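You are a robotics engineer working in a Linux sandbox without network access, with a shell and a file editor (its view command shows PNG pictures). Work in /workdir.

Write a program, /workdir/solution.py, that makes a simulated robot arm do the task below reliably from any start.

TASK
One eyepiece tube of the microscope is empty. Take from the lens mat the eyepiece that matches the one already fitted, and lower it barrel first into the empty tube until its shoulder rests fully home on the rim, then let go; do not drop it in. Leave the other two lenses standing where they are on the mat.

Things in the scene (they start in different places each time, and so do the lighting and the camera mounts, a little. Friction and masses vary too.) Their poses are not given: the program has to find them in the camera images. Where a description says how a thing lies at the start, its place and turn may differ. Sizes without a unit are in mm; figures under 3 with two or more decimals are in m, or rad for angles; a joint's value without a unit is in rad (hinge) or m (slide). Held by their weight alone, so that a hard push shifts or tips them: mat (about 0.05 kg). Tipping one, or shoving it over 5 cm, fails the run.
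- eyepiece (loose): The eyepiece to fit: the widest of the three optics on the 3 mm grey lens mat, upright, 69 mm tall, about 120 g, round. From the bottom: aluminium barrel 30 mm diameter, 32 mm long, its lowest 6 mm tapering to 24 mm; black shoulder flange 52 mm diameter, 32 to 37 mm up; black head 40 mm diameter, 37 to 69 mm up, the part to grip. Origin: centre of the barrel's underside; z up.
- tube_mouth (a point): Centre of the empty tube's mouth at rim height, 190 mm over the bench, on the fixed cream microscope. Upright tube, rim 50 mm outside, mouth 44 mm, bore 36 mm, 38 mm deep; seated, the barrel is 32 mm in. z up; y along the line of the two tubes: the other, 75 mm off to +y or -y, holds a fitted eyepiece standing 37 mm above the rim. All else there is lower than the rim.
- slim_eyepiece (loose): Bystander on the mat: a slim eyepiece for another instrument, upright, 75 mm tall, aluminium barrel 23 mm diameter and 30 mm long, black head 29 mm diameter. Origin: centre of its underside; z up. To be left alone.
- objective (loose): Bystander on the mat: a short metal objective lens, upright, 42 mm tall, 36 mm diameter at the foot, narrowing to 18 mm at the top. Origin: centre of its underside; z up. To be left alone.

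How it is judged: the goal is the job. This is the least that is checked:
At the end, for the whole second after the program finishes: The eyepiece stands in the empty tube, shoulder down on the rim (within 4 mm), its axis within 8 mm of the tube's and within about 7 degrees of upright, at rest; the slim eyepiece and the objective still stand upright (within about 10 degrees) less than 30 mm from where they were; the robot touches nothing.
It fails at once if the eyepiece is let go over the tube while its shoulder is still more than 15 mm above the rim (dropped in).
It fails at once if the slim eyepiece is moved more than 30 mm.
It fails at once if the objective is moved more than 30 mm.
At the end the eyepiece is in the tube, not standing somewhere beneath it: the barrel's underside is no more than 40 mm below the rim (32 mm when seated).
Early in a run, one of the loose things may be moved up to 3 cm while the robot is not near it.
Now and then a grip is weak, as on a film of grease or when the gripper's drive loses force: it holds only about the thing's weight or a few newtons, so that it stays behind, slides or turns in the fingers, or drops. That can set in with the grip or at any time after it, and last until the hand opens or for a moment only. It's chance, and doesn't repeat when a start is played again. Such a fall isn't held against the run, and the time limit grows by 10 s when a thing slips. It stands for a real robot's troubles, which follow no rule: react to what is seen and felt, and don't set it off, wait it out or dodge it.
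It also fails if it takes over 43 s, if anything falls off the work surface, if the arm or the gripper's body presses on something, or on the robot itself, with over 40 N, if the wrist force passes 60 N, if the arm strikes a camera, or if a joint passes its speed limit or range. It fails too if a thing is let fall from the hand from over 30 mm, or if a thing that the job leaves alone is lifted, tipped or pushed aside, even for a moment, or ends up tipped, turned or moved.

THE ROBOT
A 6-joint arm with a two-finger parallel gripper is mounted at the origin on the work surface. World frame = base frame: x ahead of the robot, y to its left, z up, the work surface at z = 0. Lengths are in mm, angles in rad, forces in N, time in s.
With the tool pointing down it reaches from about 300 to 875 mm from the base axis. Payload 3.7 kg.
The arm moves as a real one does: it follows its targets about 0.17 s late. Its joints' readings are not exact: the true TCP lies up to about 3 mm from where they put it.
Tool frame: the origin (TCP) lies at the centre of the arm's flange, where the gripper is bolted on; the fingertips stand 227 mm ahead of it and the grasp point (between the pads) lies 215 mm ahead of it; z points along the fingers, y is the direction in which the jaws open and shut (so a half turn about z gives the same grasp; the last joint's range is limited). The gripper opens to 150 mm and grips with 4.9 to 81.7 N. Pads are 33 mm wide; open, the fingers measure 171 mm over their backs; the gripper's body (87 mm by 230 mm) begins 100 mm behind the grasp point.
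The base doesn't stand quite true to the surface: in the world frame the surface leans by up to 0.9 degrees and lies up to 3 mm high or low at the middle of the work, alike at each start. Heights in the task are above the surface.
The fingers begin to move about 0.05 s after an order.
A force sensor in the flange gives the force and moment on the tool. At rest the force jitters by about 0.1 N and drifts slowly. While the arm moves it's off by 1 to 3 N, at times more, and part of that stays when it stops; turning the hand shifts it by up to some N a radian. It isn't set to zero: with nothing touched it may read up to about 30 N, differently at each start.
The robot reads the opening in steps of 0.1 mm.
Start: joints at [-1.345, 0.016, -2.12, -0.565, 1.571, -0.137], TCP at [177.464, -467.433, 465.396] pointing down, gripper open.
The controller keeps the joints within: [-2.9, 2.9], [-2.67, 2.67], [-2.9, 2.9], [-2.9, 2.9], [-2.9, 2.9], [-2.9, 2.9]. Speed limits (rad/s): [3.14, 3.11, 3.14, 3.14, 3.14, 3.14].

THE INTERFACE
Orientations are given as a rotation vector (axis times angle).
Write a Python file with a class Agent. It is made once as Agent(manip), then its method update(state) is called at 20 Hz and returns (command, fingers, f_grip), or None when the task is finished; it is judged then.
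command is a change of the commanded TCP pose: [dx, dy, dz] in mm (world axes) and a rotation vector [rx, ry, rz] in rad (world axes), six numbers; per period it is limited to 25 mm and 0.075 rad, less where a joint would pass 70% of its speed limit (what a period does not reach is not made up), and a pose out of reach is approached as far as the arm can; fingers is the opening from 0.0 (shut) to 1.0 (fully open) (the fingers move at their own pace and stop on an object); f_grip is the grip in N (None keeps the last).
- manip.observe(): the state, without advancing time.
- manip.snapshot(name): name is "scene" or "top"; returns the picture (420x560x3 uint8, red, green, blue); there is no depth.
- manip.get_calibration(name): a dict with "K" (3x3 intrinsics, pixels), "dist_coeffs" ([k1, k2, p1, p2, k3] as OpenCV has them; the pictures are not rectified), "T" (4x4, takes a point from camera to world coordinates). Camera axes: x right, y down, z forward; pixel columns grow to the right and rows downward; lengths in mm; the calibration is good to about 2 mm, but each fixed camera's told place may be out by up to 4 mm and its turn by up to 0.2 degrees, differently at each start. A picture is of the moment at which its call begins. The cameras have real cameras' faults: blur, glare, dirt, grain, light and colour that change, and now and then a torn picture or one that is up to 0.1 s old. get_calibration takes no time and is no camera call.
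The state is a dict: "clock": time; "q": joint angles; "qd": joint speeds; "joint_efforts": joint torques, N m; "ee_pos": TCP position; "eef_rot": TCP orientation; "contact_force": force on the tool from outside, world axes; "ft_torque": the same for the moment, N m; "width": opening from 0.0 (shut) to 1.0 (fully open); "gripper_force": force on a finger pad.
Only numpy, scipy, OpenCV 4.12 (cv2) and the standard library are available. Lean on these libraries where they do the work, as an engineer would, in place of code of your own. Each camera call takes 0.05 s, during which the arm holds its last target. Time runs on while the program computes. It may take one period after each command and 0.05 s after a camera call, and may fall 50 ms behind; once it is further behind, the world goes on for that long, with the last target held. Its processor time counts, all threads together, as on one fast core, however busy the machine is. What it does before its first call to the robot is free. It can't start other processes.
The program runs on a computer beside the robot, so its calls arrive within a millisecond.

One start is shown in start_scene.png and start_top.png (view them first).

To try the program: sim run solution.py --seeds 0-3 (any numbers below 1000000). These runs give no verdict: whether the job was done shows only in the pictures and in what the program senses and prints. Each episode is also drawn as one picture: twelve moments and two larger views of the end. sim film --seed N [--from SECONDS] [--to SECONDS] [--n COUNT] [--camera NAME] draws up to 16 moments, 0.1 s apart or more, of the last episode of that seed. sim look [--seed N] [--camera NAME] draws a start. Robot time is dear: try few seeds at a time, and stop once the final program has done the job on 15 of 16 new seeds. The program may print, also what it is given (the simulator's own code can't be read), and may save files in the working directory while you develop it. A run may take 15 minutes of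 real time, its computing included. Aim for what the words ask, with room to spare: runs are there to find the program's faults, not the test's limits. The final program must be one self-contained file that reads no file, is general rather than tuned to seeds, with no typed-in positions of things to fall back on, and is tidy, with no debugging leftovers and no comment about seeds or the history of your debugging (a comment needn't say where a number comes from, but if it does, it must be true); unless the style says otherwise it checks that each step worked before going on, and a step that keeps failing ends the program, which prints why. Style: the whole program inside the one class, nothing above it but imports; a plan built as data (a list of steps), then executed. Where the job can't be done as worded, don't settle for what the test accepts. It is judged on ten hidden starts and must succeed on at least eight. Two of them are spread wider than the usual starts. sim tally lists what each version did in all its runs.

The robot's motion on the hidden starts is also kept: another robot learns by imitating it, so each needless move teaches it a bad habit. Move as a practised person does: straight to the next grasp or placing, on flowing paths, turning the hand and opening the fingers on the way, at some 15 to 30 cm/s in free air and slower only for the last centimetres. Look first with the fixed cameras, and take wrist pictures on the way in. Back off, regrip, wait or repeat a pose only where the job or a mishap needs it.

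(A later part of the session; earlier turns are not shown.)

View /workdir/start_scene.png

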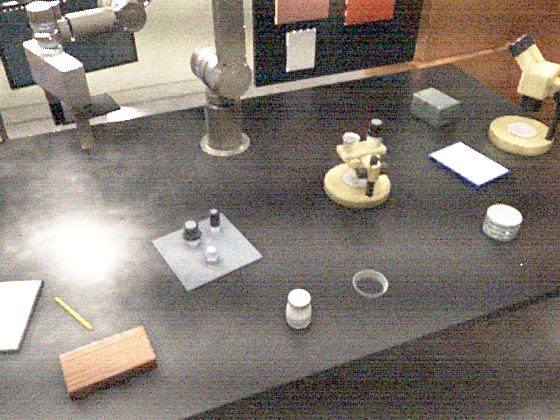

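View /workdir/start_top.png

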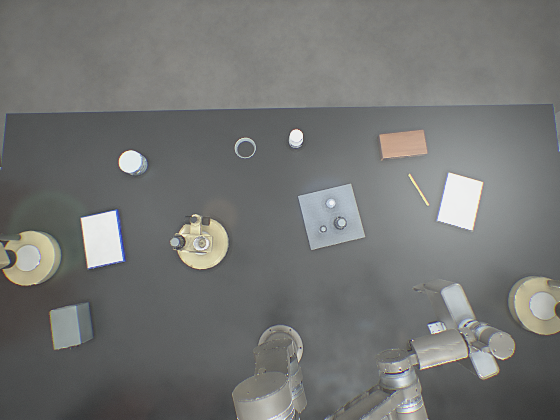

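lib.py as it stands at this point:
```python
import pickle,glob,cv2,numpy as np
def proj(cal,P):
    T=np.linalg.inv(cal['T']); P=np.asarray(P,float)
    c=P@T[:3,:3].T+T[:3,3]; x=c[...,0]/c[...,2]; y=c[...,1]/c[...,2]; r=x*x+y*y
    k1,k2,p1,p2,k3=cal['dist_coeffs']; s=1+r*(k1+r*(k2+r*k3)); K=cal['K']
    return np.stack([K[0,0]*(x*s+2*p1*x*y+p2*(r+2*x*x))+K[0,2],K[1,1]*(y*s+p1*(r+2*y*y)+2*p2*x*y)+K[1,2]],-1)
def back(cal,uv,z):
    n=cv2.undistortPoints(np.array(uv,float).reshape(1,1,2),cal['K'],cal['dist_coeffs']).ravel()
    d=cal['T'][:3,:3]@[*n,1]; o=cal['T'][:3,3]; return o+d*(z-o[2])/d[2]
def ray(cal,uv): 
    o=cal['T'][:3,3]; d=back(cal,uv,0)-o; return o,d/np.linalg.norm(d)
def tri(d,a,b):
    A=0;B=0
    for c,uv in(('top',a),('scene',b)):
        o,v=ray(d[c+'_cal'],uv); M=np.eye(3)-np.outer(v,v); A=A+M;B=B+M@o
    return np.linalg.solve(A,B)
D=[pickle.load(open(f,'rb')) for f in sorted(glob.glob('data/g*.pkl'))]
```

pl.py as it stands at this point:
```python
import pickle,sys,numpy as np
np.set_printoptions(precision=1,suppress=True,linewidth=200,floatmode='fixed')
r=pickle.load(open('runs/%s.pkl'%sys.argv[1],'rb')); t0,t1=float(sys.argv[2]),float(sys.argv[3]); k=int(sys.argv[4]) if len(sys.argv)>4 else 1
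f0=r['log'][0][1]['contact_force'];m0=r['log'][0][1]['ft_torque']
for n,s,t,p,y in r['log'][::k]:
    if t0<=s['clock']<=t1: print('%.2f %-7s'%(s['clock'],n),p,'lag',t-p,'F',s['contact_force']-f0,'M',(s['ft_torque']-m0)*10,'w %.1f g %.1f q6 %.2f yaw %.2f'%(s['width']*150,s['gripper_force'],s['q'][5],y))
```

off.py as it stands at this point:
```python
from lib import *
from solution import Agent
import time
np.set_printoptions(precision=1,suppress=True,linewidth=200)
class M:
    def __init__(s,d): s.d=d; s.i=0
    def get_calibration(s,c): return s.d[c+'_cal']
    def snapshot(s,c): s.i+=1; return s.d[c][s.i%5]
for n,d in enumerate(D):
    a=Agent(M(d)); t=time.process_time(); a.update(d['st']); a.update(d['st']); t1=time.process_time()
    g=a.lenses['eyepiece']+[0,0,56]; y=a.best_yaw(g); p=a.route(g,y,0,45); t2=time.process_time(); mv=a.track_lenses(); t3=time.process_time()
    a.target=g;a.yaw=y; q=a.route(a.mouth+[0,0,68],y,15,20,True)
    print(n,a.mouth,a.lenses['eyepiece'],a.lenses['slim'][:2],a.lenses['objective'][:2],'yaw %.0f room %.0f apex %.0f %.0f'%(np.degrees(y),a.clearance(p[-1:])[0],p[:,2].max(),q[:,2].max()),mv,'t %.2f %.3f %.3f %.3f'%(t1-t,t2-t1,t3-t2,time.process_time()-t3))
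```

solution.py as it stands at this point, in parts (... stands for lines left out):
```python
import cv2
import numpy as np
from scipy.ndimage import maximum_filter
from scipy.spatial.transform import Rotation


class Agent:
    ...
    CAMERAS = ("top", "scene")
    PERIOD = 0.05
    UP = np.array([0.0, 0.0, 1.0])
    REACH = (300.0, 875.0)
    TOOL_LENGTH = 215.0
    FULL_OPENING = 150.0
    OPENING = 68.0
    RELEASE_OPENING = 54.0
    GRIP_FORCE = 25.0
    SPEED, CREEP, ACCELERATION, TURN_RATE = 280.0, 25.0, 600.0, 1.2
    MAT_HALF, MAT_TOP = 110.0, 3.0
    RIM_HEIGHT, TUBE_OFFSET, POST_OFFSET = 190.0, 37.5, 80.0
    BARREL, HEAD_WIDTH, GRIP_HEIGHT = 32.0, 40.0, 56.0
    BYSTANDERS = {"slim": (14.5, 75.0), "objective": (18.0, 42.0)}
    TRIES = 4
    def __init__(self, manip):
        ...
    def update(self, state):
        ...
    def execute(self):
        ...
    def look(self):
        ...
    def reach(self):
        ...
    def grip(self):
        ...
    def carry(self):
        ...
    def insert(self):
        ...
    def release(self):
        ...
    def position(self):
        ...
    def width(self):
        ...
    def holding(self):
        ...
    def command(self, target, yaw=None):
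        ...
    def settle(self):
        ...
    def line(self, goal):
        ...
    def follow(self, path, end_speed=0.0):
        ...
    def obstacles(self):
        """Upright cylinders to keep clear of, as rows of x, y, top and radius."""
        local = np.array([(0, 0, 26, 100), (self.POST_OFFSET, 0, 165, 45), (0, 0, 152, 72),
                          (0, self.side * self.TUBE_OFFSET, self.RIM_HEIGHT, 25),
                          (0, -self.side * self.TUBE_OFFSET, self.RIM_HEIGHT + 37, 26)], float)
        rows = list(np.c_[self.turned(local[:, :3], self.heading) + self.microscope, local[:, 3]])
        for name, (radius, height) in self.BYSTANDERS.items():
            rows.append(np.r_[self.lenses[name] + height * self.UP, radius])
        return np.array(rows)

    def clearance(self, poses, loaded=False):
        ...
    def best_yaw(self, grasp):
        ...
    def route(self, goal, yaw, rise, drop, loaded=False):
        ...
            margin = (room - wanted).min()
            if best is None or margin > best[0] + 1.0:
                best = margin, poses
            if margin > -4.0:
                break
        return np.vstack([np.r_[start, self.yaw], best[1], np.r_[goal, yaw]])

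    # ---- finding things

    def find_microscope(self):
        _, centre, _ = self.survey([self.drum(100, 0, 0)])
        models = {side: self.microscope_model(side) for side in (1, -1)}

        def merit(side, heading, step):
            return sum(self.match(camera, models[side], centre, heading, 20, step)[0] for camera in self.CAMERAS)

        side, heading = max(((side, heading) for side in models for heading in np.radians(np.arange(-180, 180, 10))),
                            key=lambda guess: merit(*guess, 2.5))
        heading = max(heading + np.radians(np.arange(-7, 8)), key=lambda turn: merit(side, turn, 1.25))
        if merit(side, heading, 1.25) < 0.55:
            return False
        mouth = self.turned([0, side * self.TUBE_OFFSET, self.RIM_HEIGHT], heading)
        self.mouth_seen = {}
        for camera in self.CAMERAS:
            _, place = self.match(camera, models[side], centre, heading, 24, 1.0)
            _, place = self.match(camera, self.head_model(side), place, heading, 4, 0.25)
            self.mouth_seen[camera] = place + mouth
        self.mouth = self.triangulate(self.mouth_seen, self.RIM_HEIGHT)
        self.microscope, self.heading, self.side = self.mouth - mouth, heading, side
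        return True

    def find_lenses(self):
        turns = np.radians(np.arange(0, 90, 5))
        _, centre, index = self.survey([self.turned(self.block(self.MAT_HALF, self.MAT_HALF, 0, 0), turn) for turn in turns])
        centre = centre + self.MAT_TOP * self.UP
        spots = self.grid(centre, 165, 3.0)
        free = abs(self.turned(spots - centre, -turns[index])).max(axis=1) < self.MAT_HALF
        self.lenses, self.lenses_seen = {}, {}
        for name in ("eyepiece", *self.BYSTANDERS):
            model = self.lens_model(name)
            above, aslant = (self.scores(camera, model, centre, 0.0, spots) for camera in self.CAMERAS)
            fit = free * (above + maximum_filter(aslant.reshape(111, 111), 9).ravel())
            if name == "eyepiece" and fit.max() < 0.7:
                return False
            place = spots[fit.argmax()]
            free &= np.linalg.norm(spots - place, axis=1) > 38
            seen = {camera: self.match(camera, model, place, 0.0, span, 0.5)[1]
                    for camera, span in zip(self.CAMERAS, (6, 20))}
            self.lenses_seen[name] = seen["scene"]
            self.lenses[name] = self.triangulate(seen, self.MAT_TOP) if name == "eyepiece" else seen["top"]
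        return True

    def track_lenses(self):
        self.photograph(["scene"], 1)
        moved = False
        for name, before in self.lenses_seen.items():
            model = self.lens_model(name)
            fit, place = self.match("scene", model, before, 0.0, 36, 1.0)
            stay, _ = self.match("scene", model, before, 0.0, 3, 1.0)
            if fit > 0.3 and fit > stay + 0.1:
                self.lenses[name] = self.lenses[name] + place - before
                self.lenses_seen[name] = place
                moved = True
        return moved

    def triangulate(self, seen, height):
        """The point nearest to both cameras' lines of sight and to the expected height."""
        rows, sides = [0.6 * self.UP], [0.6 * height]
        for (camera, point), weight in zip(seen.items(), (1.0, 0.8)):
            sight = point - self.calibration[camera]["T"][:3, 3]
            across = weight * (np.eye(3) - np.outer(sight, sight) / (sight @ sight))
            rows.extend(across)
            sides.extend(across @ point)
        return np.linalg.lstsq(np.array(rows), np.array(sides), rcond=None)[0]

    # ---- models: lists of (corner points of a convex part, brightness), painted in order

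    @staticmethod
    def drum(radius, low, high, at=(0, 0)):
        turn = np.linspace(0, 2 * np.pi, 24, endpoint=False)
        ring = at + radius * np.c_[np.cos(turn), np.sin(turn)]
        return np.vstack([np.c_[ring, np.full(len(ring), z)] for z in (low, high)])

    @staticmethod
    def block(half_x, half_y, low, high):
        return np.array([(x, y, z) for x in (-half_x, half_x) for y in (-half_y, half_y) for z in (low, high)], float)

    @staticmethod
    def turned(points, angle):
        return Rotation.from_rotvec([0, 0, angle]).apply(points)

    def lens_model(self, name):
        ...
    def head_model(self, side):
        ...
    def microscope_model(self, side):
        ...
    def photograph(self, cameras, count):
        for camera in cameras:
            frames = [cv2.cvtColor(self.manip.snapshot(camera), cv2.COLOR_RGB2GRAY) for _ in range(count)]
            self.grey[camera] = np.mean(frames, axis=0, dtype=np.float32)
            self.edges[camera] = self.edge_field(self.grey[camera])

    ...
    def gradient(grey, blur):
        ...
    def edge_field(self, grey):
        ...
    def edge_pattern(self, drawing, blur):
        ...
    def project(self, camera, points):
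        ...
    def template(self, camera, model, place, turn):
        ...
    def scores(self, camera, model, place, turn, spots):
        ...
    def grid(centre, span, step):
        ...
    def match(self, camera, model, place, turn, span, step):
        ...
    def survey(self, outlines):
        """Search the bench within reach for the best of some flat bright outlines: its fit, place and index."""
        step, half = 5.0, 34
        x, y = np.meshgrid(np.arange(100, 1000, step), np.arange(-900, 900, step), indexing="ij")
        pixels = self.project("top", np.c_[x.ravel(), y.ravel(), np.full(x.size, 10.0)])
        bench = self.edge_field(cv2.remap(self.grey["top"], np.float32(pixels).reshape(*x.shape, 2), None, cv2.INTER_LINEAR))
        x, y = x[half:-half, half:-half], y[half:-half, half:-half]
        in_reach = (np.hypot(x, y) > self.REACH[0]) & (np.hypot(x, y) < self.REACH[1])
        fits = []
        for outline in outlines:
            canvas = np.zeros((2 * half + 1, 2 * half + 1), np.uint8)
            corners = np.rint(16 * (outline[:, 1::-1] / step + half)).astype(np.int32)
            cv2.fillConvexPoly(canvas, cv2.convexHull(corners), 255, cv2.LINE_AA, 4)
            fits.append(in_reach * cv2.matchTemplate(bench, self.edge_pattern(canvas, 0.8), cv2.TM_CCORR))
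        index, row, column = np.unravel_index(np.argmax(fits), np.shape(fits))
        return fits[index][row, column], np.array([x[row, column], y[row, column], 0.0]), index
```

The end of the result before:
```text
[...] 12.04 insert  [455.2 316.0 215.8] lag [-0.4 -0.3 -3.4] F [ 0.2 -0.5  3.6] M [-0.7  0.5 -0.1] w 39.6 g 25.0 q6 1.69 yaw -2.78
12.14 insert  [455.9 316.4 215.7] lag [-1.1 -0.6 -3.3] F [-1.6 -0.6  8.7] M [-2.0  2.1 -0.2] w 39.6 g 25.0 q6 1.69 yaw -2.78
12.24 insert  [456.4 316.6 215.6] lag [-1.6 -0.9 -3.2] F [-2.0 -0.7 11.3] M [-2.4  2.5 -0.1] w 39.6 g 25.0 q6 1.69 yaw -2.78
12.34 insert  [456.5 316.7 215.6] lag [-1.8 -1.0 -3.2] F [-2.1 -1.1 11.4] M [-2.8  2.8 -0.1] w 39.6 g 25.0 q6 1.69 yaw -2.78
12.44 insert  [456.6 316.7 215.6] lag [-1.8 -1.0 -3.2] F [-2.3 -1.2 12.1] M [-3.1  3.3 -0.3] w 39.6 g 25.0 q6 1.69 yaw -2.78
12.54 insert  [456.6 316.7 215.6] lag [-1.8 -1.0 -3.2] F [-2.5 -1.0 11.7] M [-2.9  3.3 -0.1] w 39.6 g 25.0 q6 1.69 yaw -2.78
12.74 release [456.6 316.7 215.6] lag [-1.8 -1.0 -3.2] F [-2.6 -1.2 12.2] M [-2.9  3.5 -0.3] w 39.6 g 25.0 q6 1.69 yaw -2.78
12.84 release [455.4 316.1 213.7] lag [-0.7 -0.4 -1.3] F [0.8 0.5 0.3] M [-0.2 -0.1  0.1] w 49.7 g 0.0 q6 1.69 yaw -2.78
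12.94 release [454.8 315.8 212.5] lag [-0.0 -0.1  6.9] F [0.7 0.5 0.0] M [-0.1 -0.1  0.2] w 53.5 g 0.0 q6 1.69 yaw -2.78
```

```bash
cd /workdir; cat > pc.py <<'E'
import pickle,sys,numpy as np,cv2
from lib import proj
rows=[]
for k in sys.argv[1:]:
    r=pickle.load(open('runs/%s.pkl'%k,'rb')); row=[]
    P=[p for p in r['pics'] if p[2]=='scene' and p[0]>0.3][-7:]
    for t,n,c,im in P:
        at=r['attrs']['mouth']+[0,0,20] if n not in('reach','grip') else r['attrs']['lenses']['eyepiece']+[0,0,50]
        u=proj(r['cal']['scene'],at); x=cv2.resize(cv2.getRectSubPix(im,(60,90),tuple(u)),None,fx=4,fy=4,interpolation=cv2.INTER_CUBIC)
        cv2.putText(x,'%s %.1f'%(n,t),(3,15),0,.5,(255,255,0)); row.append(x)
    rows.append(np.hstack(row+[0*x]*(7-len(row))))
cv2.imwrite('a.png',np.vstack(rows)[...,::-1])
E
python pc.py 3763723 3612715
```

View /workdir/a.png

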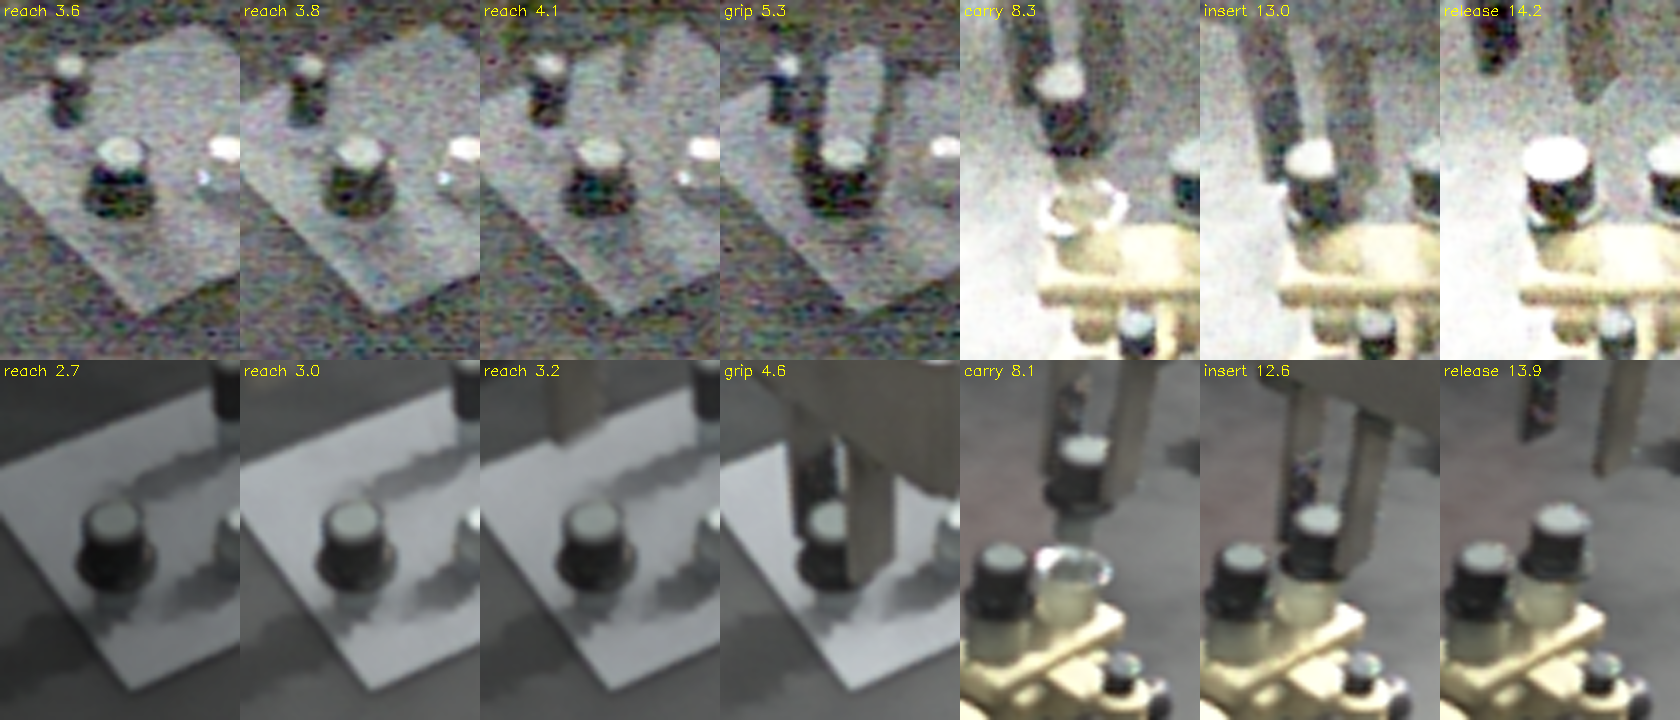

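```bash
cd /workdir; python - <<'E'
s=open('solution.py').read()
a=s.index('import cv2'); b=s.index('    # ---- finding things')
head='''from collections import deque

import cv2
import numpy as np
from scipy.interpolate import BSpline
from scipy.ndimage import maximum_filter
from scipy.spatial.transform import Rotation


class Agent:
    """Fits the wide eyepiece into the microscope's empty tube.

    Things are found by matching the edges of small solid models to both fixed cameras. The hand travels on
    smooth arches around them, and the barrel is led into the tube by the wrist force.

    A pose is (x, y, z, yaw, tilt): the grasp point, the heading of the jaws and the hand's lean about them.
    Units are mm, rad, N and s.
    """

    CAMERAS = ("top", "scene")
    PERIOD = 0.05
    UP = np.array([0.0, 0.0, 1.0])
    TRIES = 4

    # The robot, and how it is driven.
    REACH = (300.0, 875.0)
    TOOL = np.array([0.0, 0.0, 215.0])
    FULL_OPENING, OPENING, RELEASE_OPENING = 150.0, 68.0, 56.0
    GRIP_FORCE, SEAT_FORCE, BUMP_FORCE = 30.0, 8.0, 12.0
    SPEED, ENTRY_SPEED, SEAT_SPEED = 280.0, 40.0, 20.0
    ACCELERATION, TURN_RATE = 600.0, 1.0

    # The things.
    MAT_HALF, MAT_TOP = 110.0, 3.0
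    RIM_HEIGHT, TUBE_OFFSET, POST_OFFSET = 190.0, 37.5, 80.0
    BARREL, HEAD_WIDTH = 32.0, 40.0
    BYSTANDERS = {"slim": (14.5, 75.0), "objective": (18.0, 42.0)}  # radius, height

    # The ways the eyepiece can rest: its axis' angle from upright, and the height of its origin.
    STANDING = (0.0, 0.0)
    RESTS = (STANDING, (np.radians(100.6), 32.4), (np.radians(66.4), 11.0), (np.pi, 69.0))

    def __init__(self, manip):
        cv2.setNumThreads(1)
        self.manip = manip
        self.calibration = {camera: manip.get_calibration(camera) for camera in self.CAMERAS}
        self.grey, self.edges = {}, {}
        self.state = None
        self.forces = deque(maxlen=8)
        self.opening = self.FULL_OPENING
        self.speed = 0.0
        self.lean, self.bearing = 0.0, 0.0
        self.plan = [
            # name, action, the step that follows when it has worked
            ("look", self.look, "reach"),
            ("reach", self.reach, "grip"),
            ("grip", self.grip, "carry"),
            ("carry", self.carry, "insert"),
            ("insert", self.insert, "release"),
            ("release", self.release, "done"),
            ("glance", self.glance, "reach"),
            ("search", self.search, "reach"),
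        ]
        self.commands = self.execute()

    def update(self, state):
        starting = self.state is None
        self.state = state
        self.forces.append(state["contact_force"])
        if starting:
            self.attitude = Rotation.from_rotvec(state["eef_rot"])
            self.pose = np.r_[self.position(), self.azimuth(self.attitude.apply([0, 1, 0])), 0.0]
            self.home = self.pose.copy()
            self.wrist_zero = state["q"][5] + self.pose[3] - self.azimuth(self.pose)
        return next(self.commands, None)

    def execute(self):
        """Run the plan. A step yields commands, and returns None or (what is amiss, the step to go on from)."""
        steps = {name: (action, following) for name, action, following in self.plan}
        failures = dict.fromkeys(steps, 0)
        name = self.plan[0][0]
        while name != "done":
            action, following = steps[name]
            trouble = yield from action()
            if trouble:
                reason, following = trouble
                failures[name] += 1
                if following is None or failures[name] >= self.TRIES:
                    print(f"Giving up at '{name}': {reason}.")
                    return
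                print(f"At '{name}': {reason}; going on with '{following}'.")
            name = following
        print("The eyepiece is seated in the tube.")

    # ---- steps

    def look(self):
        yield self.command(self.pose)
        self.photograph(self.CAMERAS, 4)
        self.first_grey = dict(self.grey)
        if not self.find_microscope():
            return "the microscope is not to be seen", "look"
        if not self.find_lenses():
            return "the eyepiece is not to be seen on the mat", "look"

    def reach(self):
        """Bring the open fingers around the head, watching on the way in for lenses that have been moved."""
        self.opening = self.OPENING
        arrived = False
        while not arrived:
            grasp = self.choose_grasp()
            if grasp is None:
                return "there is no room for the hand at the eyepiece", None
            arrived = True
            for tick, command in enumerate(self.follow(self.route(grasp, rise=0.0, drop=45.0))):
                yield command
                if self.bumped():
                    yield from self.back_off(70.0)
                    return "the hand bumped into something", "search"
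                gap = np.linalg.norm(self.position() - grasp[:3])
                if not self.lean and 90 < gap < 260 and tick % 4 == 3 and self.track_lenses():
                    arrived = False
                    break
        yield from self.settle(4.0)

    def grip(self):
        self.opening = 0.0
        widths = []
        while len(widths) < 4 or (np.ptp(widths[-2:]) > 0.3 and len(widths) < 30):
            yield self.command(self.pose)
            widths.append(self.width())
        if not self.holding():
            reason = f"the fingers stopped at {self.width():.0f} mm, not on the head"
            yield from self.open_fingers(self.OPENING)
            yield from self.back_off(70.0)
            return reason, "search"

    def carry(self):
        path = self.route(self.choose_hover(), rise=20.0, drop=20.0, loaded=True)
        for command in self.follow(path, self.ENTRY_SPEED):
            yield command
            if not self.holding():
                return "the eyepiece slipped out of the fingers", "glance"
            if self.bumped():
                yield from self.back_off(30.0)
                return "the eyepiece bumped into something", "carry"

    def insert(self):
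        """Lower the barrel, giving way to side forces, until it will go no deeper."""
        seat = self.mouth[2] + self.grip_height - self.BARREL
        tare = np.median(self.forces, axis=0)
        heights = deque(maxlen=12)
        for _ in range(160):
            if not self.holding():
                return "the eyepiece slipped out of the fingers", "glance"
            force, height = self.forces[-1] - tare, self.position()[2]
            pose = self.pose.copy()
            side = np.linalg.norm(force[:2])
            if side > 2.0:
                pose[:2] += force[:2] / side * min(0.8, 0.2 * (side - 1.5))
            if force[2] < 3.5:
                heights.clear()
                pose[2] -= self.PERIOD * (self.ENTRY_SPEED if height > seat + 14 else self.SEAT_SPEED)
            else:
                heights.append(height)
                pose[2] = max(pose[2] + 0.05 * (force[2] - self.SEAT_FORCE), height - 4.0)
            patience = 4 if height < seat + 10 else heights.maxlen
            if len(heights) >= patience and heights[-patience] - height < 0.3:
                break
            if height < seat - 18:
                return "the eyepiece met nothing where the tube should be", None
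            yield self.command(pose)
        if height < seat + 10 and heights:
            return None
        # Stopped high: either it has slid down in the fingers and is home, or it stands on the rim.
        self.photograph(["scene"], 3)
        seated, _ = self.fit_at_tube("scene", -self.BARREL, 6)
        perched, miss = self.fit_at_tube("scene", 0.0, 18)
        if seated > perched:
            return None
        yield from self.back_off(12.0)
        self.mouth = self.mouth - miss * min(1.0, 9.0 / max(np.linalg.norm(miss), 1.0))
        yield from self.follow(self.line(np.r_[self.mouth[:2], self.pose[2]]))
        yield from self.settle(1.5)
        return "the barrel stopped on the rim", "insert"

    def release(self):
        yield self.command(np.r_[self.pose[:2], self.position()[2], self.pose[3:]])
        yield from self.open_fingers(self.RELEASE_OPENING)
        yield from self.back_off(75.0)
        self.photograph(["scene"], 3)
        if not self.seen_seated(["scene"]):
            return "the eyepiece is not to be seen in the tube", "search"

    def glance(self):
        """After a slip, see whether the eyepiece has stayed where it stood or has ended up in the tube."""
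        yield from self.back_off(max(0.0, self.mouth[2] + 90 - self.position()[2])
                                 if np.linalg.norm((self.position() - self.mouth)[:2]) < 40 else 25.0)
        yield from self.open_fingers(self.OPENING)
        self.photograph(["scene"], 3)
        if self.seen_seated(["scene"]):
            return "the eyepiece has slid into the tube", "done"
        before, first_fit = self.sightings["eyepiece"]
        fit, place = self.match("scene", self.lens_model("eyepiece"), before, 0.0, 15, 0.5)
        if self.lean or fit < 0.75 * first_fit:
            return "the eyepiece has fallen", "search"
        self.lenses["eyepiece"] = self.lenses["eyepiece"] + place - before
        self.sightings["eyepiece"] = place, first_fit

    def search(self):
        """Take the arm out of the cameras' way and look for the eyepiece all over the bench."""
        yield from self.follow(self.route(self.home, rise=20.0, drop=0.0))
        yield from self.settle(1.5)
        self.photograph(self.CAMERAS, 5)
        if self.seen_seated(self.CAMERAS):
            return "the eyepiece is in the tube after all", "done"
        if not self.find_fallen():
            return "the eyepiece is not to be seen within reach", "search"
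        if self.lean == np.pi:
            return "the eyepiece stands on its head", None

    # ---- sensing and moving

    @staticmethod
    def azimuth(vector):
        return np.arctan2(vector[1], vector[0])

    @staticmethod
    def attitudes(poses):
        yaw, tilt = poses[..., 3], poses[..., 4]
        return Rotation.from_euler("yxz", np.stack([tilt, np.full_like(yaw, np.pi), yaw + np.pi / 2], axis=-1))

    def position(self):
        return self.state["ee_pos"] + Rotation.from_rotvec(self.state["eef_rot"]).apply(self.TOOL)

    def width(self):
        return self.state["width"] * self.FULL_OPENING

    def holding(self):
        return abs(self.width() - self.HEAD_WIDTH) < 4.0

    def bumped(self):
        return np.linalg.norm(self.forces[-1] - np.median(self.forces, axis=0)) > self.BUMP_FORCE

    def command(self, pose):
        attitude = self.attitudes(pose)
        shift = pose[:3] - attitude.apply(self.TOOL) - self.pose[:3] + self.attitude.apply(self.TOOL)
        turn = (attitude * self.attitude.inv()).as_rotvec()
        self.pose, self.attitude = pose, attitude
        return np.r_[shift, turn], self.opening / self.FULL_OPENING, self.GRIP_FORCE

    def open_fingers(self, opening):
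        self.opening = opening
        for _ in range(20):
            if self.width() > opening - 6.0:
                return
            yield self.command(self.pose)

    def settle(self, tolerance):
        for _ in range(12):
            if np.linalg.norm(self.position() - self.pose[:3]) < tolerance:
                return
            yield self.command(self.pose)

    def back_off(self, height):
        """Stop where the hand is and rise from there."""
        stop = self.position()
        lead = self.pose[:3] - stop
        for share in np.linspace(1, 0, 2 + int(np.linalg.norm(lead) / 20))[1:]:
            yield self.command(np.r_[stop + share * lead, self.pose[3:]])
        self.speed = 0.0
        yield from self.follow(self.line(stop + height * self.UP))
        yield from self.settle(6.0)

    def line(self, point):
        return np.array([self.pose, np.r_[point, self.pose[3:]]])

    def follow(self, path, end_speed=0.0):
        """Run along a path of poses, speeding up and slowing down gently."""
        flange = path[:, :3] - self.attitudes(path).apply(self.TOOL)
        travel = [np.linalg.norm(np.diff(part, axis=0), axis=1)
                  for part in (path[:, :3], flange, path[:, 3:] * self.SPEED / self.TURN_RATE)]
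        along = np.r_[0, np.cumsum(np.max(travel, axis=0))]
        done = 0.0
        while done < along[-1]:
            self.speed = min(self.SPEED, self.speed + self.ACCELERATION * self.PERIOD,
                             np.sqrt(end_speed ** 2 + self.ACCELERATION * (along[-1] - done)))
            done += self.speed * self.PERIOD
            yield self.command(np.array([np.interp(done, along, column) for column in path.T]))
        self.speed = end_speed

    # ---- planning

    def obstacles(self):
        """Upright cylinders to keep clear of, as rows of x, y, top and radius."""
        local = np.array([(0, 0, 26, 100), (self.POST_OFFSET, 0, 165, 45), (0, 0, 152, 72),
                          (0, self.side * self.TUBE_OFFSET, self.RIM_HEIGHT, 25),
                          (0, -self.side * self.TUBE_OFFSET, self.RIM_HEIGHT + 37, 26)], float)
        rows = list(np.c_[self.turned(local[:, :3], self.heading) + self.microscope, local[:, 3]])
        for name, (radius, height) in self.BYSTANDERS.items():
            rows.append(np.r_[self.lenses[name] + height * self.UP, radius])
        return np.array(rows)

    def clearance(self, poses, loaded=False):
        """The gap between the hand, with or without the eyepiece, and the nearest obstacle at each pose."""
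        finger = self.OPENING / 2 + 11
        points = [(x, y, z) for x in (-17, 0, 17) for y in (-finger, finger) for z in (12, -20, -50)]
        points += [(x, y, -100) for x in (-44, 0, 44) for y in np.linspace(-115, 115, 9)]
        points += [(x, y, -170) for x in (-44, 44) for y in np.linspace(-115, 115, 5)]
        if loaded:
            load = np.vstack([self.drum(15, 0, 0)[:24:4], self.drum(26, 32, 32)[:24:4]])
            upright = Rotation.from_rotvec([0, -self.carry_tilt, 0])
            points += list(upright.apply(self.grip_height * self.UP - load))
        world = poses[:, None, :3] + np.array(points) @ self.attitudes(poses).inv().as_matrix()
        x, y, top, radius = self.obstacles().T[:, :, None, None]
        return np.maximum(np.hypot(world[..., 0] - x, world[..., 1] - y) - radius, world[..., 2] - top).min(axis=(0, 2))

    def feasible(self, poses):
        """Which poses keep the flange within reach and the last joint within its range."""
        flange = poses[:, :3] - self.attitudes(poses).apply(self.TOOL)
        radius = np.hypot(flange[:, 0], flange[:, 1])
        wrist = self.wrist_zero + self.azimuth(flange.T) - poses[:, 3]
        return ((radius > self.REACH[0] + 70 * abs(poses[:, 4])) & (radius < self.REACH[1] - 70 * abs(poses[:, 4]))
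                & (abs(wrist) < 2.7 - 0.4 * abs(poses[:, 4])))

    def poses_about(self, point, tilt):
        yaws = self.pose[3] + np.radians(np.arange(-180, 181, 4))
        return np.c_[np.tile(point, (len(yaws), 1)), yaws, np.full(len(yaws), tilt)]

    def choose_grasp(self):
        """The grasp on the head with the most room and the least turning, or None."""
        axis = self.turned([np.sin(self.lean), 0, np.cos(self.lean)], self.bearing)
        self.grip_height = 62.0 if self.lean else 56.0
        point = self.lenses["eyepiece"] + self.grip_height * axis
        if self.lean:
            # A lying eyepiece is taken aslant from the head's end, so that leaning the other way rights it.
            point[2] = max(point[2], 28.0)
            poses = np.array([(*point, self.bearing + (half + 0.5) * np.pi, (-1) ** half * tilt)
                              for half in range(-4, 4) for tilt in np.radians([50, 40, 30])])
            liking = 20.0 * abs(poses[:, 4])
        else:
            # Jaws across the scene camera's line of sight leave the eyepiece in view at the tube.
            poses = self.poses_about(point, 0.0)
            sight = self.azimuth(self.mouth - self.calibration["scene"]["T"][:3, 3])
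            liking = 15.0 * np.minimum(abs(np.sin(poses[:, 3] - sight)), 0.8)
            liking -= 10.0 * ~self.feasible(np.c_[np.tile(self.mouth, (len(poses), 1)), poses[:, 3:]])
        room = self.clearance(poses)
        merit = np.minimum(room, 26.0) + liking - 4.0 * abs(poses[:, 3] - self.pose[3])
        merit[~self.feasible(poses) | (room < 2.0)] = -np.inf
        if merit.max() == -np.inf:
            return None
        grasp = poses[merit.argmax()]
        self.carry_tilt = grasp[4] - np.sign(grasp[4]) * self.lean
        return grasp

    def choose_hover(self):
        """The pose that holds the eyepiece upright just over the mouth, with the least turning of the hand."""
        poses = self.poses_about(self.mouth + (self.grip_height + 14.0) * self.UP, self.carry_tilt)
        seated = poses - np.r_[(14.0 + self.BARREL) * self.UP, 0, 0]
        merit = np.minimum(self.clearance(seated), 3.0) - 4.0 * abs(poses[:, 3] - self.pose[3])
        return poses[(merit - 1000.0 * ~self.feasible(poses)).argmax()]

    def route(self, goal, rise, drop, loaded=False):
        """The lowest smooth arch to the goal that clears the obstacles, leaving and arriving plumb."""
        start, end = self.pose[:3], goal[:3]
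        span = np.linalg.norm((end - start)[:2])
        inset = min(0.3, 120.0 / max(span, 1.0))
        nearest = min(self.REACH[0] + 90, np.hypot(*start[:2]), np.hypot(*end[:2]))
        spline = BSpline(np.r_[0, 0, np.linspace(0, 1, 7), 1, 1], np.eye(8), 2)(np.linspace(0, 1, 70))
        lifts = np.arange(15.0, 260.0, 30.0)
        best_margin, best = -np.inf, None
        for lift_out, lift_in in sorted(((a, b) for a in lifts for b in lifts), key=sum):
            out, into = start + (rise + lift_out) * self.UP, end + (drop + lift_in) * self.UP
            early, late = out + inset * (into - out), into + inset * (out - into)
            early[2], late[2] = max(early[2], out[2] if lift_out > lifts[0] else 0), max(late[2], into[2])
            leave = [start + rise * self.UP, out] if rise else [(2 * start + early) / 3, (start + 2 * early) / 3]
            arch = spline @ np.array([start, *leave, early, late, into, end + drop * self.UP, end])
            arch[:, :2] *= np.maximum(1.0, nearest / np.hypot(arch[:, :1], arch[:, 1:2]))
            gone = np.r_[0, np.cumsum(np.linalg.norm(np.diff(arch, axis=0), axis=1))]
            share = np.interp(gone, [min(2 * rise, gone[-1] / 3), max(gone[-1] - drop - 15, gone[-1] / 2)], [0, 1])
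            poses = np.c_[arch, self.pose[3:] + np.outer(share ** 2 * (3 - 2 * share), goal[3:] - self.pose[3:])]
            room = self.clearance(poses, loaded)
            wanted = np.minimum(35.0, np.minimum(room[0] + 0.15 * np.maximum(gone - rise - 30, 0),
                                                 room[-1] + 0.15 * np.maximum(gone[-1] - gone - drop - 15, 0)))
            margin = (room - wanted).min()
            if margin > best_margin + 1.0:
                best_margin, best = margin, poses
            if margin > -4.0:
                break
        return best

'''
s=head+s[b:]
a=s.index('    def find_lenses'); b=s.index('    def triangulate')
s=s[:a]+'''    def find_lenses(self):
        turns = np.radians(np.arange(0, 90, 5))
        square = self.block(self.MAT_HALF, self.MAT_HALF, 0, 0)
        centre, index = self.survey([self.turned(square, turn) for turn in turns])
        self.mat, self.mat_turn = centre + self.MAT_TOP * self.UP, turns[index]
        spots = self.grid(self.mat, 165, 3.0)
        free = self.on_mat(spots)
        self.lenses, self.sightings = {}, {}
        for name in ("eyepiece", *self.BYSTANDERS):
            model = self.lens_model(name)
            fit = free * self.stereo_scores(model, self.mat, 0.0, spots)
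            if name == "eyepiece" and fit.max() < 0.7:
                return False
            place = spots[fit.argmax()]
            free &= np.linalg.norm(spots - place, axis=1) > 38
            _, above = self.match("top", model, place, 0.0, 6, 0.5)
            fit, aslant = self.match("scene", model, place, 0.0, 20, 0.5)
            self.sightings[name] = aslant, fit
            self.lenses[name] = self.triangulate((above, aslant)) if name == "eyepiece" else above
        return True

    def on_mat(self, points):
        return abs(self.turned(points - self.mat, -self.mat_turn)[..., :2]).max(axis=-1) < self.MAT_HALF

    def track_lenses(self):
        """Follow lenses that have left their places, when a second look agrees; tell whether any has."""
        for count in (1, 2):
            self.photograph(["scene"], count)
            moved = {}
            for name, (before, first_fit) in self.sightings.items():
                spots = self.grid(before, 38, 1.0)
                fit = self.scores("scene", self.lens_model(name), before, 0.0, spots)
                staying = fit[np.linalg.norm(spots - before, axis=1) < 3.5].max()
                if fit.max() > max(0.6 * first_fit, staying + 0.1) and staying < 0.8 * first_fit:
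                    moved[name] = spots[fit.argmax()], fit.max()
            if not moved:
                return False
        for name, (place, fit) in moved.items():
            self.lenses[name] = self.lenses[name] + place - self.sightings[name][0]
            self.sightings[name] = place, fit
        return True

    def fit_at_tube(self, camera, height, span):
        """How well an eyepiece is seen with its underside at this height over the mouth, and how far off centre."""
        expected = self.mouth_seen[camera] + height * self.UP
        fit, place = self.match(camera, self.lens_model("eyepiece")[1:], expected, 0.0, span, 0.5)
        return fit, place - expected

    def seen_seated(self, cameras):
        return np.mean([self.fit_at_tube(camera, -self.BARREL, 6)[0] for camera in cameras]) > 0.3

    def find_fallen(self):
        return False

'''+s[b:]
s=s.replace("_, centre, _ = self.survey","centre, _ = self.survey").replace("return fits[index][row, column], np.array","return np.array").replace("its fit, place and index","its place and index")
s=s.replace("self.triangulate(self.mouth_seen, self.RIM_HEIGHT)","self.triangulate([self.mouth_seen[camera] for camera in self.CAMERAS])")
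s=s.replace('''    def triangulate(self, seen, height):
        """The point nearest to both cameras' lines of sight and to the expected height."""
        rows, sides = [0.6 * self.UP], [0.6 * height]
        for (camera, point), weight in zip(seen.items(), (1.0, 0.8)):''','''    def triangulate(self, seen):
        """From where each camera puts a point at its nominal height, the best fit to both sight lines and that height."""
        rows, sides = [0.6 * self.UP], [0.6 * seen[0][2]]
        for camera, point, weight in zip(self.CAMERAS, seen, (1.0, 0.8)):''')
s=s.replace('''        for camera in cameras:
            frames = [cv2.cvtColor(self.manip.snapshot(camera), cv2.COLOR_RGB2GRAY) for _ in range(count)]
            self.grey[camera] = np.mean(frames, axis=0, dtype=np.float32)
''','''        frames = [[cv2.cvtColor(self.manip.snapshot(camera), cv2.COLOR_RGB2GRAY) for camera in cameras]
                  for _ in range(count)]
        for camera, grey in zip(cameras, np.mean(frames, axis=0, dtype=np.float32)):
            self.grey[camera] = grey
''')
s=s.replace('''    @staticmethod
    def grid(''','''    def stereo_scores(self, model, place, turn, spots):
        """Both cameras' scores over a square grid of spots, allowing them to disagree by a few grid steps."""
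        above, aslant = (self.scores(camera, model, place, turn, spots) for camera in self.CAMERAS)
        return above + maximum_filter(aslant.reshape(round(len(spots) ** 0.5), -1), 9).ravel()

    @staticmethod
    def grid(''')
open('solution.py','w').write(s)
w=open('wrap.txt').read()
w=w.replace("[(n,s.wrap(n,f)) for n,f in s.plan]","[(n,s.wrap(n,f),x) for n,f,x in s.plan]").replace("s.target.copy(),s.position(),s.yaw","s.pose[:3].copy(),s.position(),s.pose[3]").replace("'lenses_seen'","'sightings','mat','mat_turn','lean','bearing'")
w+='''    def fit_at_tube(s,*a):
        r=super().fit_at_tube(*a); print('   fit',a,round(float(r[0]),2),r[1]); return r
    def track_lenses(s):
        o=dict(s.lenses); r=super().track_lenses()
        if r: print('   moved',s.state['clock'],{k:(s.lenses[k]-o[k]).round(1).tolist() for k in o})
        return r
'''
open('wrap.txt','w').write(w)
E
cat > off.py <<'E'
from lib import *
from solution import Agent
import time
np.set_printoptions(precision=1,suppress=True,linewidth=200)
class M:
    def __init__(s,d): s.d=d; s.i=0
    def get_calibration(s,c): return s.d[c+'_cal']
    def snapshot(s,c): s.i+=1; return s.d[c][s.i%5]
im=np.full((6*260,1600,3),255,np.uint8)
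for n,d in enumerate(D):
    a=Agent(M(d)); a.update(d['st']); t=time.process_time();  a.update(d['st']); t1=time.process_time()
    g=a.choose_grasp(); p=a.route(g,0,45); t2=time.process_time(); mv=a.track_lenses(); t3=time.process_time()
    a.pose=g; h=a.choose_hover(); q=a.route(h,20,20,True); t4=time.process_time()
    print(n,a.mouth,a.lenses['eyepiece'],'yaw %.0f %.0f room %.0f apex %.0f %.0f'%(np.degrees(g[3]),np.degrees(h[3]),a.clearance(p[-1:])[0],p[:,2].max(),q[:,2].max()),mv,'t %.2f %.3f %.3f %.3f'%(t1-t,t2-t1,t3-t2,t4-t3),'empty %.2f %.2f'%tuple(a.fit_at_tube(c,-32,6)[0] for c in a.CAMERAS),[round(float(x[1]),2) for x in a.sightings.values()])
    o=np.array([n%4*400+200,n//4*260+240])
    for path,c in((p,(255,0,0)),(q,(0,0,255))): cv2.polylines(im,[np.int32(path[:,1:3]*[.4,-.4]+o)],False,c)
    for x,y,z,r in a.obstacles(): cv2.rectangle(im,tuple(np.int32(o+[(y-r)*.4,0])),tuple(np.int32(o+[(y+r)*.4,-z*.4])),(0,0,0))
cv2.imwrite('a.png',im)
E
python off.py
```

View /workdir/a.png

```text
0 [ 542.3 -245.9  191.6] [586.3 163.7   7.3] yaw -135 -139 room 79 apex 250 297 False t 0.54 0.002 0.010 0.002 empty 0.15 0.05 [0.69, 0.54, 0.68]
1 [454.6 315.6 191.1] [ 631.5 -157.4   -1.9] yaw -159 -159 room 48 apex 250 356 False t 0.45 0.002 0.010 0.010 empty 0.24 0.08 [0.61, 0.48, 0.56]
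2 [587.3 138.  192.8] [ 513.7 -210.4   -0.9] yaw -155 -155 room 30 apex 250 298 False t 0.46 0.002 0.010 0.003 empty 0.15 0.09 [0.4, 0.55, 0.6]
3 [ 504.9 -275.7  195. ] [642.  112.4  10.3] yaw -135 -143 room 29 apex 250 360 False t 0.45 0.002 0.010 0.004 empty 0.14 0.07 [0.59, 0.5, 0.64]
4 [600.5 217.  193.9] [463.4 -36.3   4.7] yaw -159 -159 room 32 apex 250 299 False t 0.48 0.002 0.011 0.002 empty 0.15 -0.01 [0.6, 0.58, 0.63]
5 [ 580.2 -200.4  191.5] [505.7 217.7   7.5] yaw -139 -139 room 69 apex 250 296 False t 0.48 0.002 0.009 0.002 empty 0.12 -0.01 [0.53, 0.71, 0.62]
6 [585.4 316.1 195.1] [ 631.9 -308.8    2.8] yaw -159 -159 room 64 apex 250 360 False t 0.47 0.002 0.010 0.004 empty 0.21 0.01 [0.62, 0.54, 0.6]
7 [ 474.1 -115.4  189.5] [511.9 168.8   2.8] yaw -143 -143 room 22 apex 316 295 False t 0.47 0.009 0.010 0.008 empty 0.27 0.04 [0.57, 0.54, 0.54]
8 [ 480.1 -284.8  189.2] [478.3 170.6   4.2] yaw -131 -143 room 77 apex 250 294 False t 0.49 0.002 0.011 0.002 empty 0.06 0.09 [0.64, 0.54, 0.51]
9 [459.  362.5 197.3] [ 497.2 -135.8    5. ] yaw -159 -159 room 34 apex 250 362 False t 0.46 0.002 0.010 0.004 empty 0.13 0.02 [0.55, 0.58, 0.59]
10 [452.8 224.8 195.4] [518.8 -21.8   3.3] yaw -159 -159 room 70 apex 250 300 False t 0.44 0.002 0.010 0.002 empty 0.15 0.13 [0.47, 0.5, 0.49]
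11 [580.9 168.4 191.2] [ 554.7 -267.3   -0.2] yaw -159 -159 room 32 apex 250 296 False t 0.46 0.002 0.010 0.002 empty 0.18 0.05 [0.53, 0.41, 0.48]
12 [573.3 288.9 191. ] [ 452.  -249.9   -0.3] yaw -159 -159 room 37 apex 250 356 False t 0.46 0.002 0.010 0.004 empty 0.17 0.11 [0.55, 0.61, 0.52]
13 [622.4 201.8 191.5] [ 537.1 -193.7   -1.1] yaw -143 -143 room 21 apex 250 296 False t 0.46 0.002 0.010 0.002 empty 0.16 0.05 [0.59, 0.56, 0.55]
14 [564.5 -80.9 192. ] [663.2 137.9   6.2] yaw -147 -147 room 57 apex 260 297 False t 0.47 0.008 0.011 0.002 empty 0.20 0.06 [0.66, 0.62, 0.66]
15 [638.1 208.1 193.6] [ 461.4 -327.4    1.6] yaw -115 -115 room 27 apex 250 299 False t 0.50 0.002 0.010 0.004 empty 0.25 0.09 [0.58, 0.51, 0.56]
16 [ 579.5 -252.4  192.6] [421.  306.2   7.8] yaw -155 -155 room 28 apex 250 328 False t 0.49 0.002 0.012 0.003 empty 0.20 0.12 [0.44, 0.49, 0.38]
17 [ 445.5 -240.9  187.8] [593.6 284.9   2.6] yaw -135 -135 room 81 apex 315 323 False t 0.48 0.007 0.011 0.003 empty 0.05 0.05 [0.53, 0.65, 0.6]
18 [442.  115.5 190.5] [ 477.6 -274.6   -2.4] yaw -151 -151 room 38 apex 250 295 False t 0.46 0.002 0.012 0.002 empty 0.09 0.04 [0.28, 0.59, 0.63]
19 [539.5 137.4 194.4] [ 579.1 -124.7    3.4] yaw -155 -155 room 47 apex 250 449 False t 0.49 0.002 0.011 0.013 empty 0.14 0.08 [0.59, 0.52, 0.51]
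20 [410.5 214.  193.1] [591.2 -68.9   3.3] yaw -155 -155 room 53 apex 250 298 False t 0.47 0.002 0.010 0.002 empty 0.07 0.07 [0.51, 0.59, 0.59]
21 [ 510.1 -193.5  190.8] [619.2 164.8   3.1] yaw -139 -139 room 35 apex 250 296 False t 0.51 0.002 0.012 0.002 empty 0.03 0.07 [0.63, 0.51, 0.6]
22 [637.7 -97.5 190.1] [515.1 288.2   5.3] yaw -139 -139 room 23 apex 250 295 False t 0.52 0.002 0.010 0.003 empty 0.16 0.00 [0.6, 0.53, 0.59]
23 [ 488.  -295.6  185.6] [549.2 243.9   1.7] yaw -135 -135 room 40 apex 250 351 False t 0.49 0.003 0.013 0.011 empty 0.20 0.01 [0.67, 0.46, 0.6]
```

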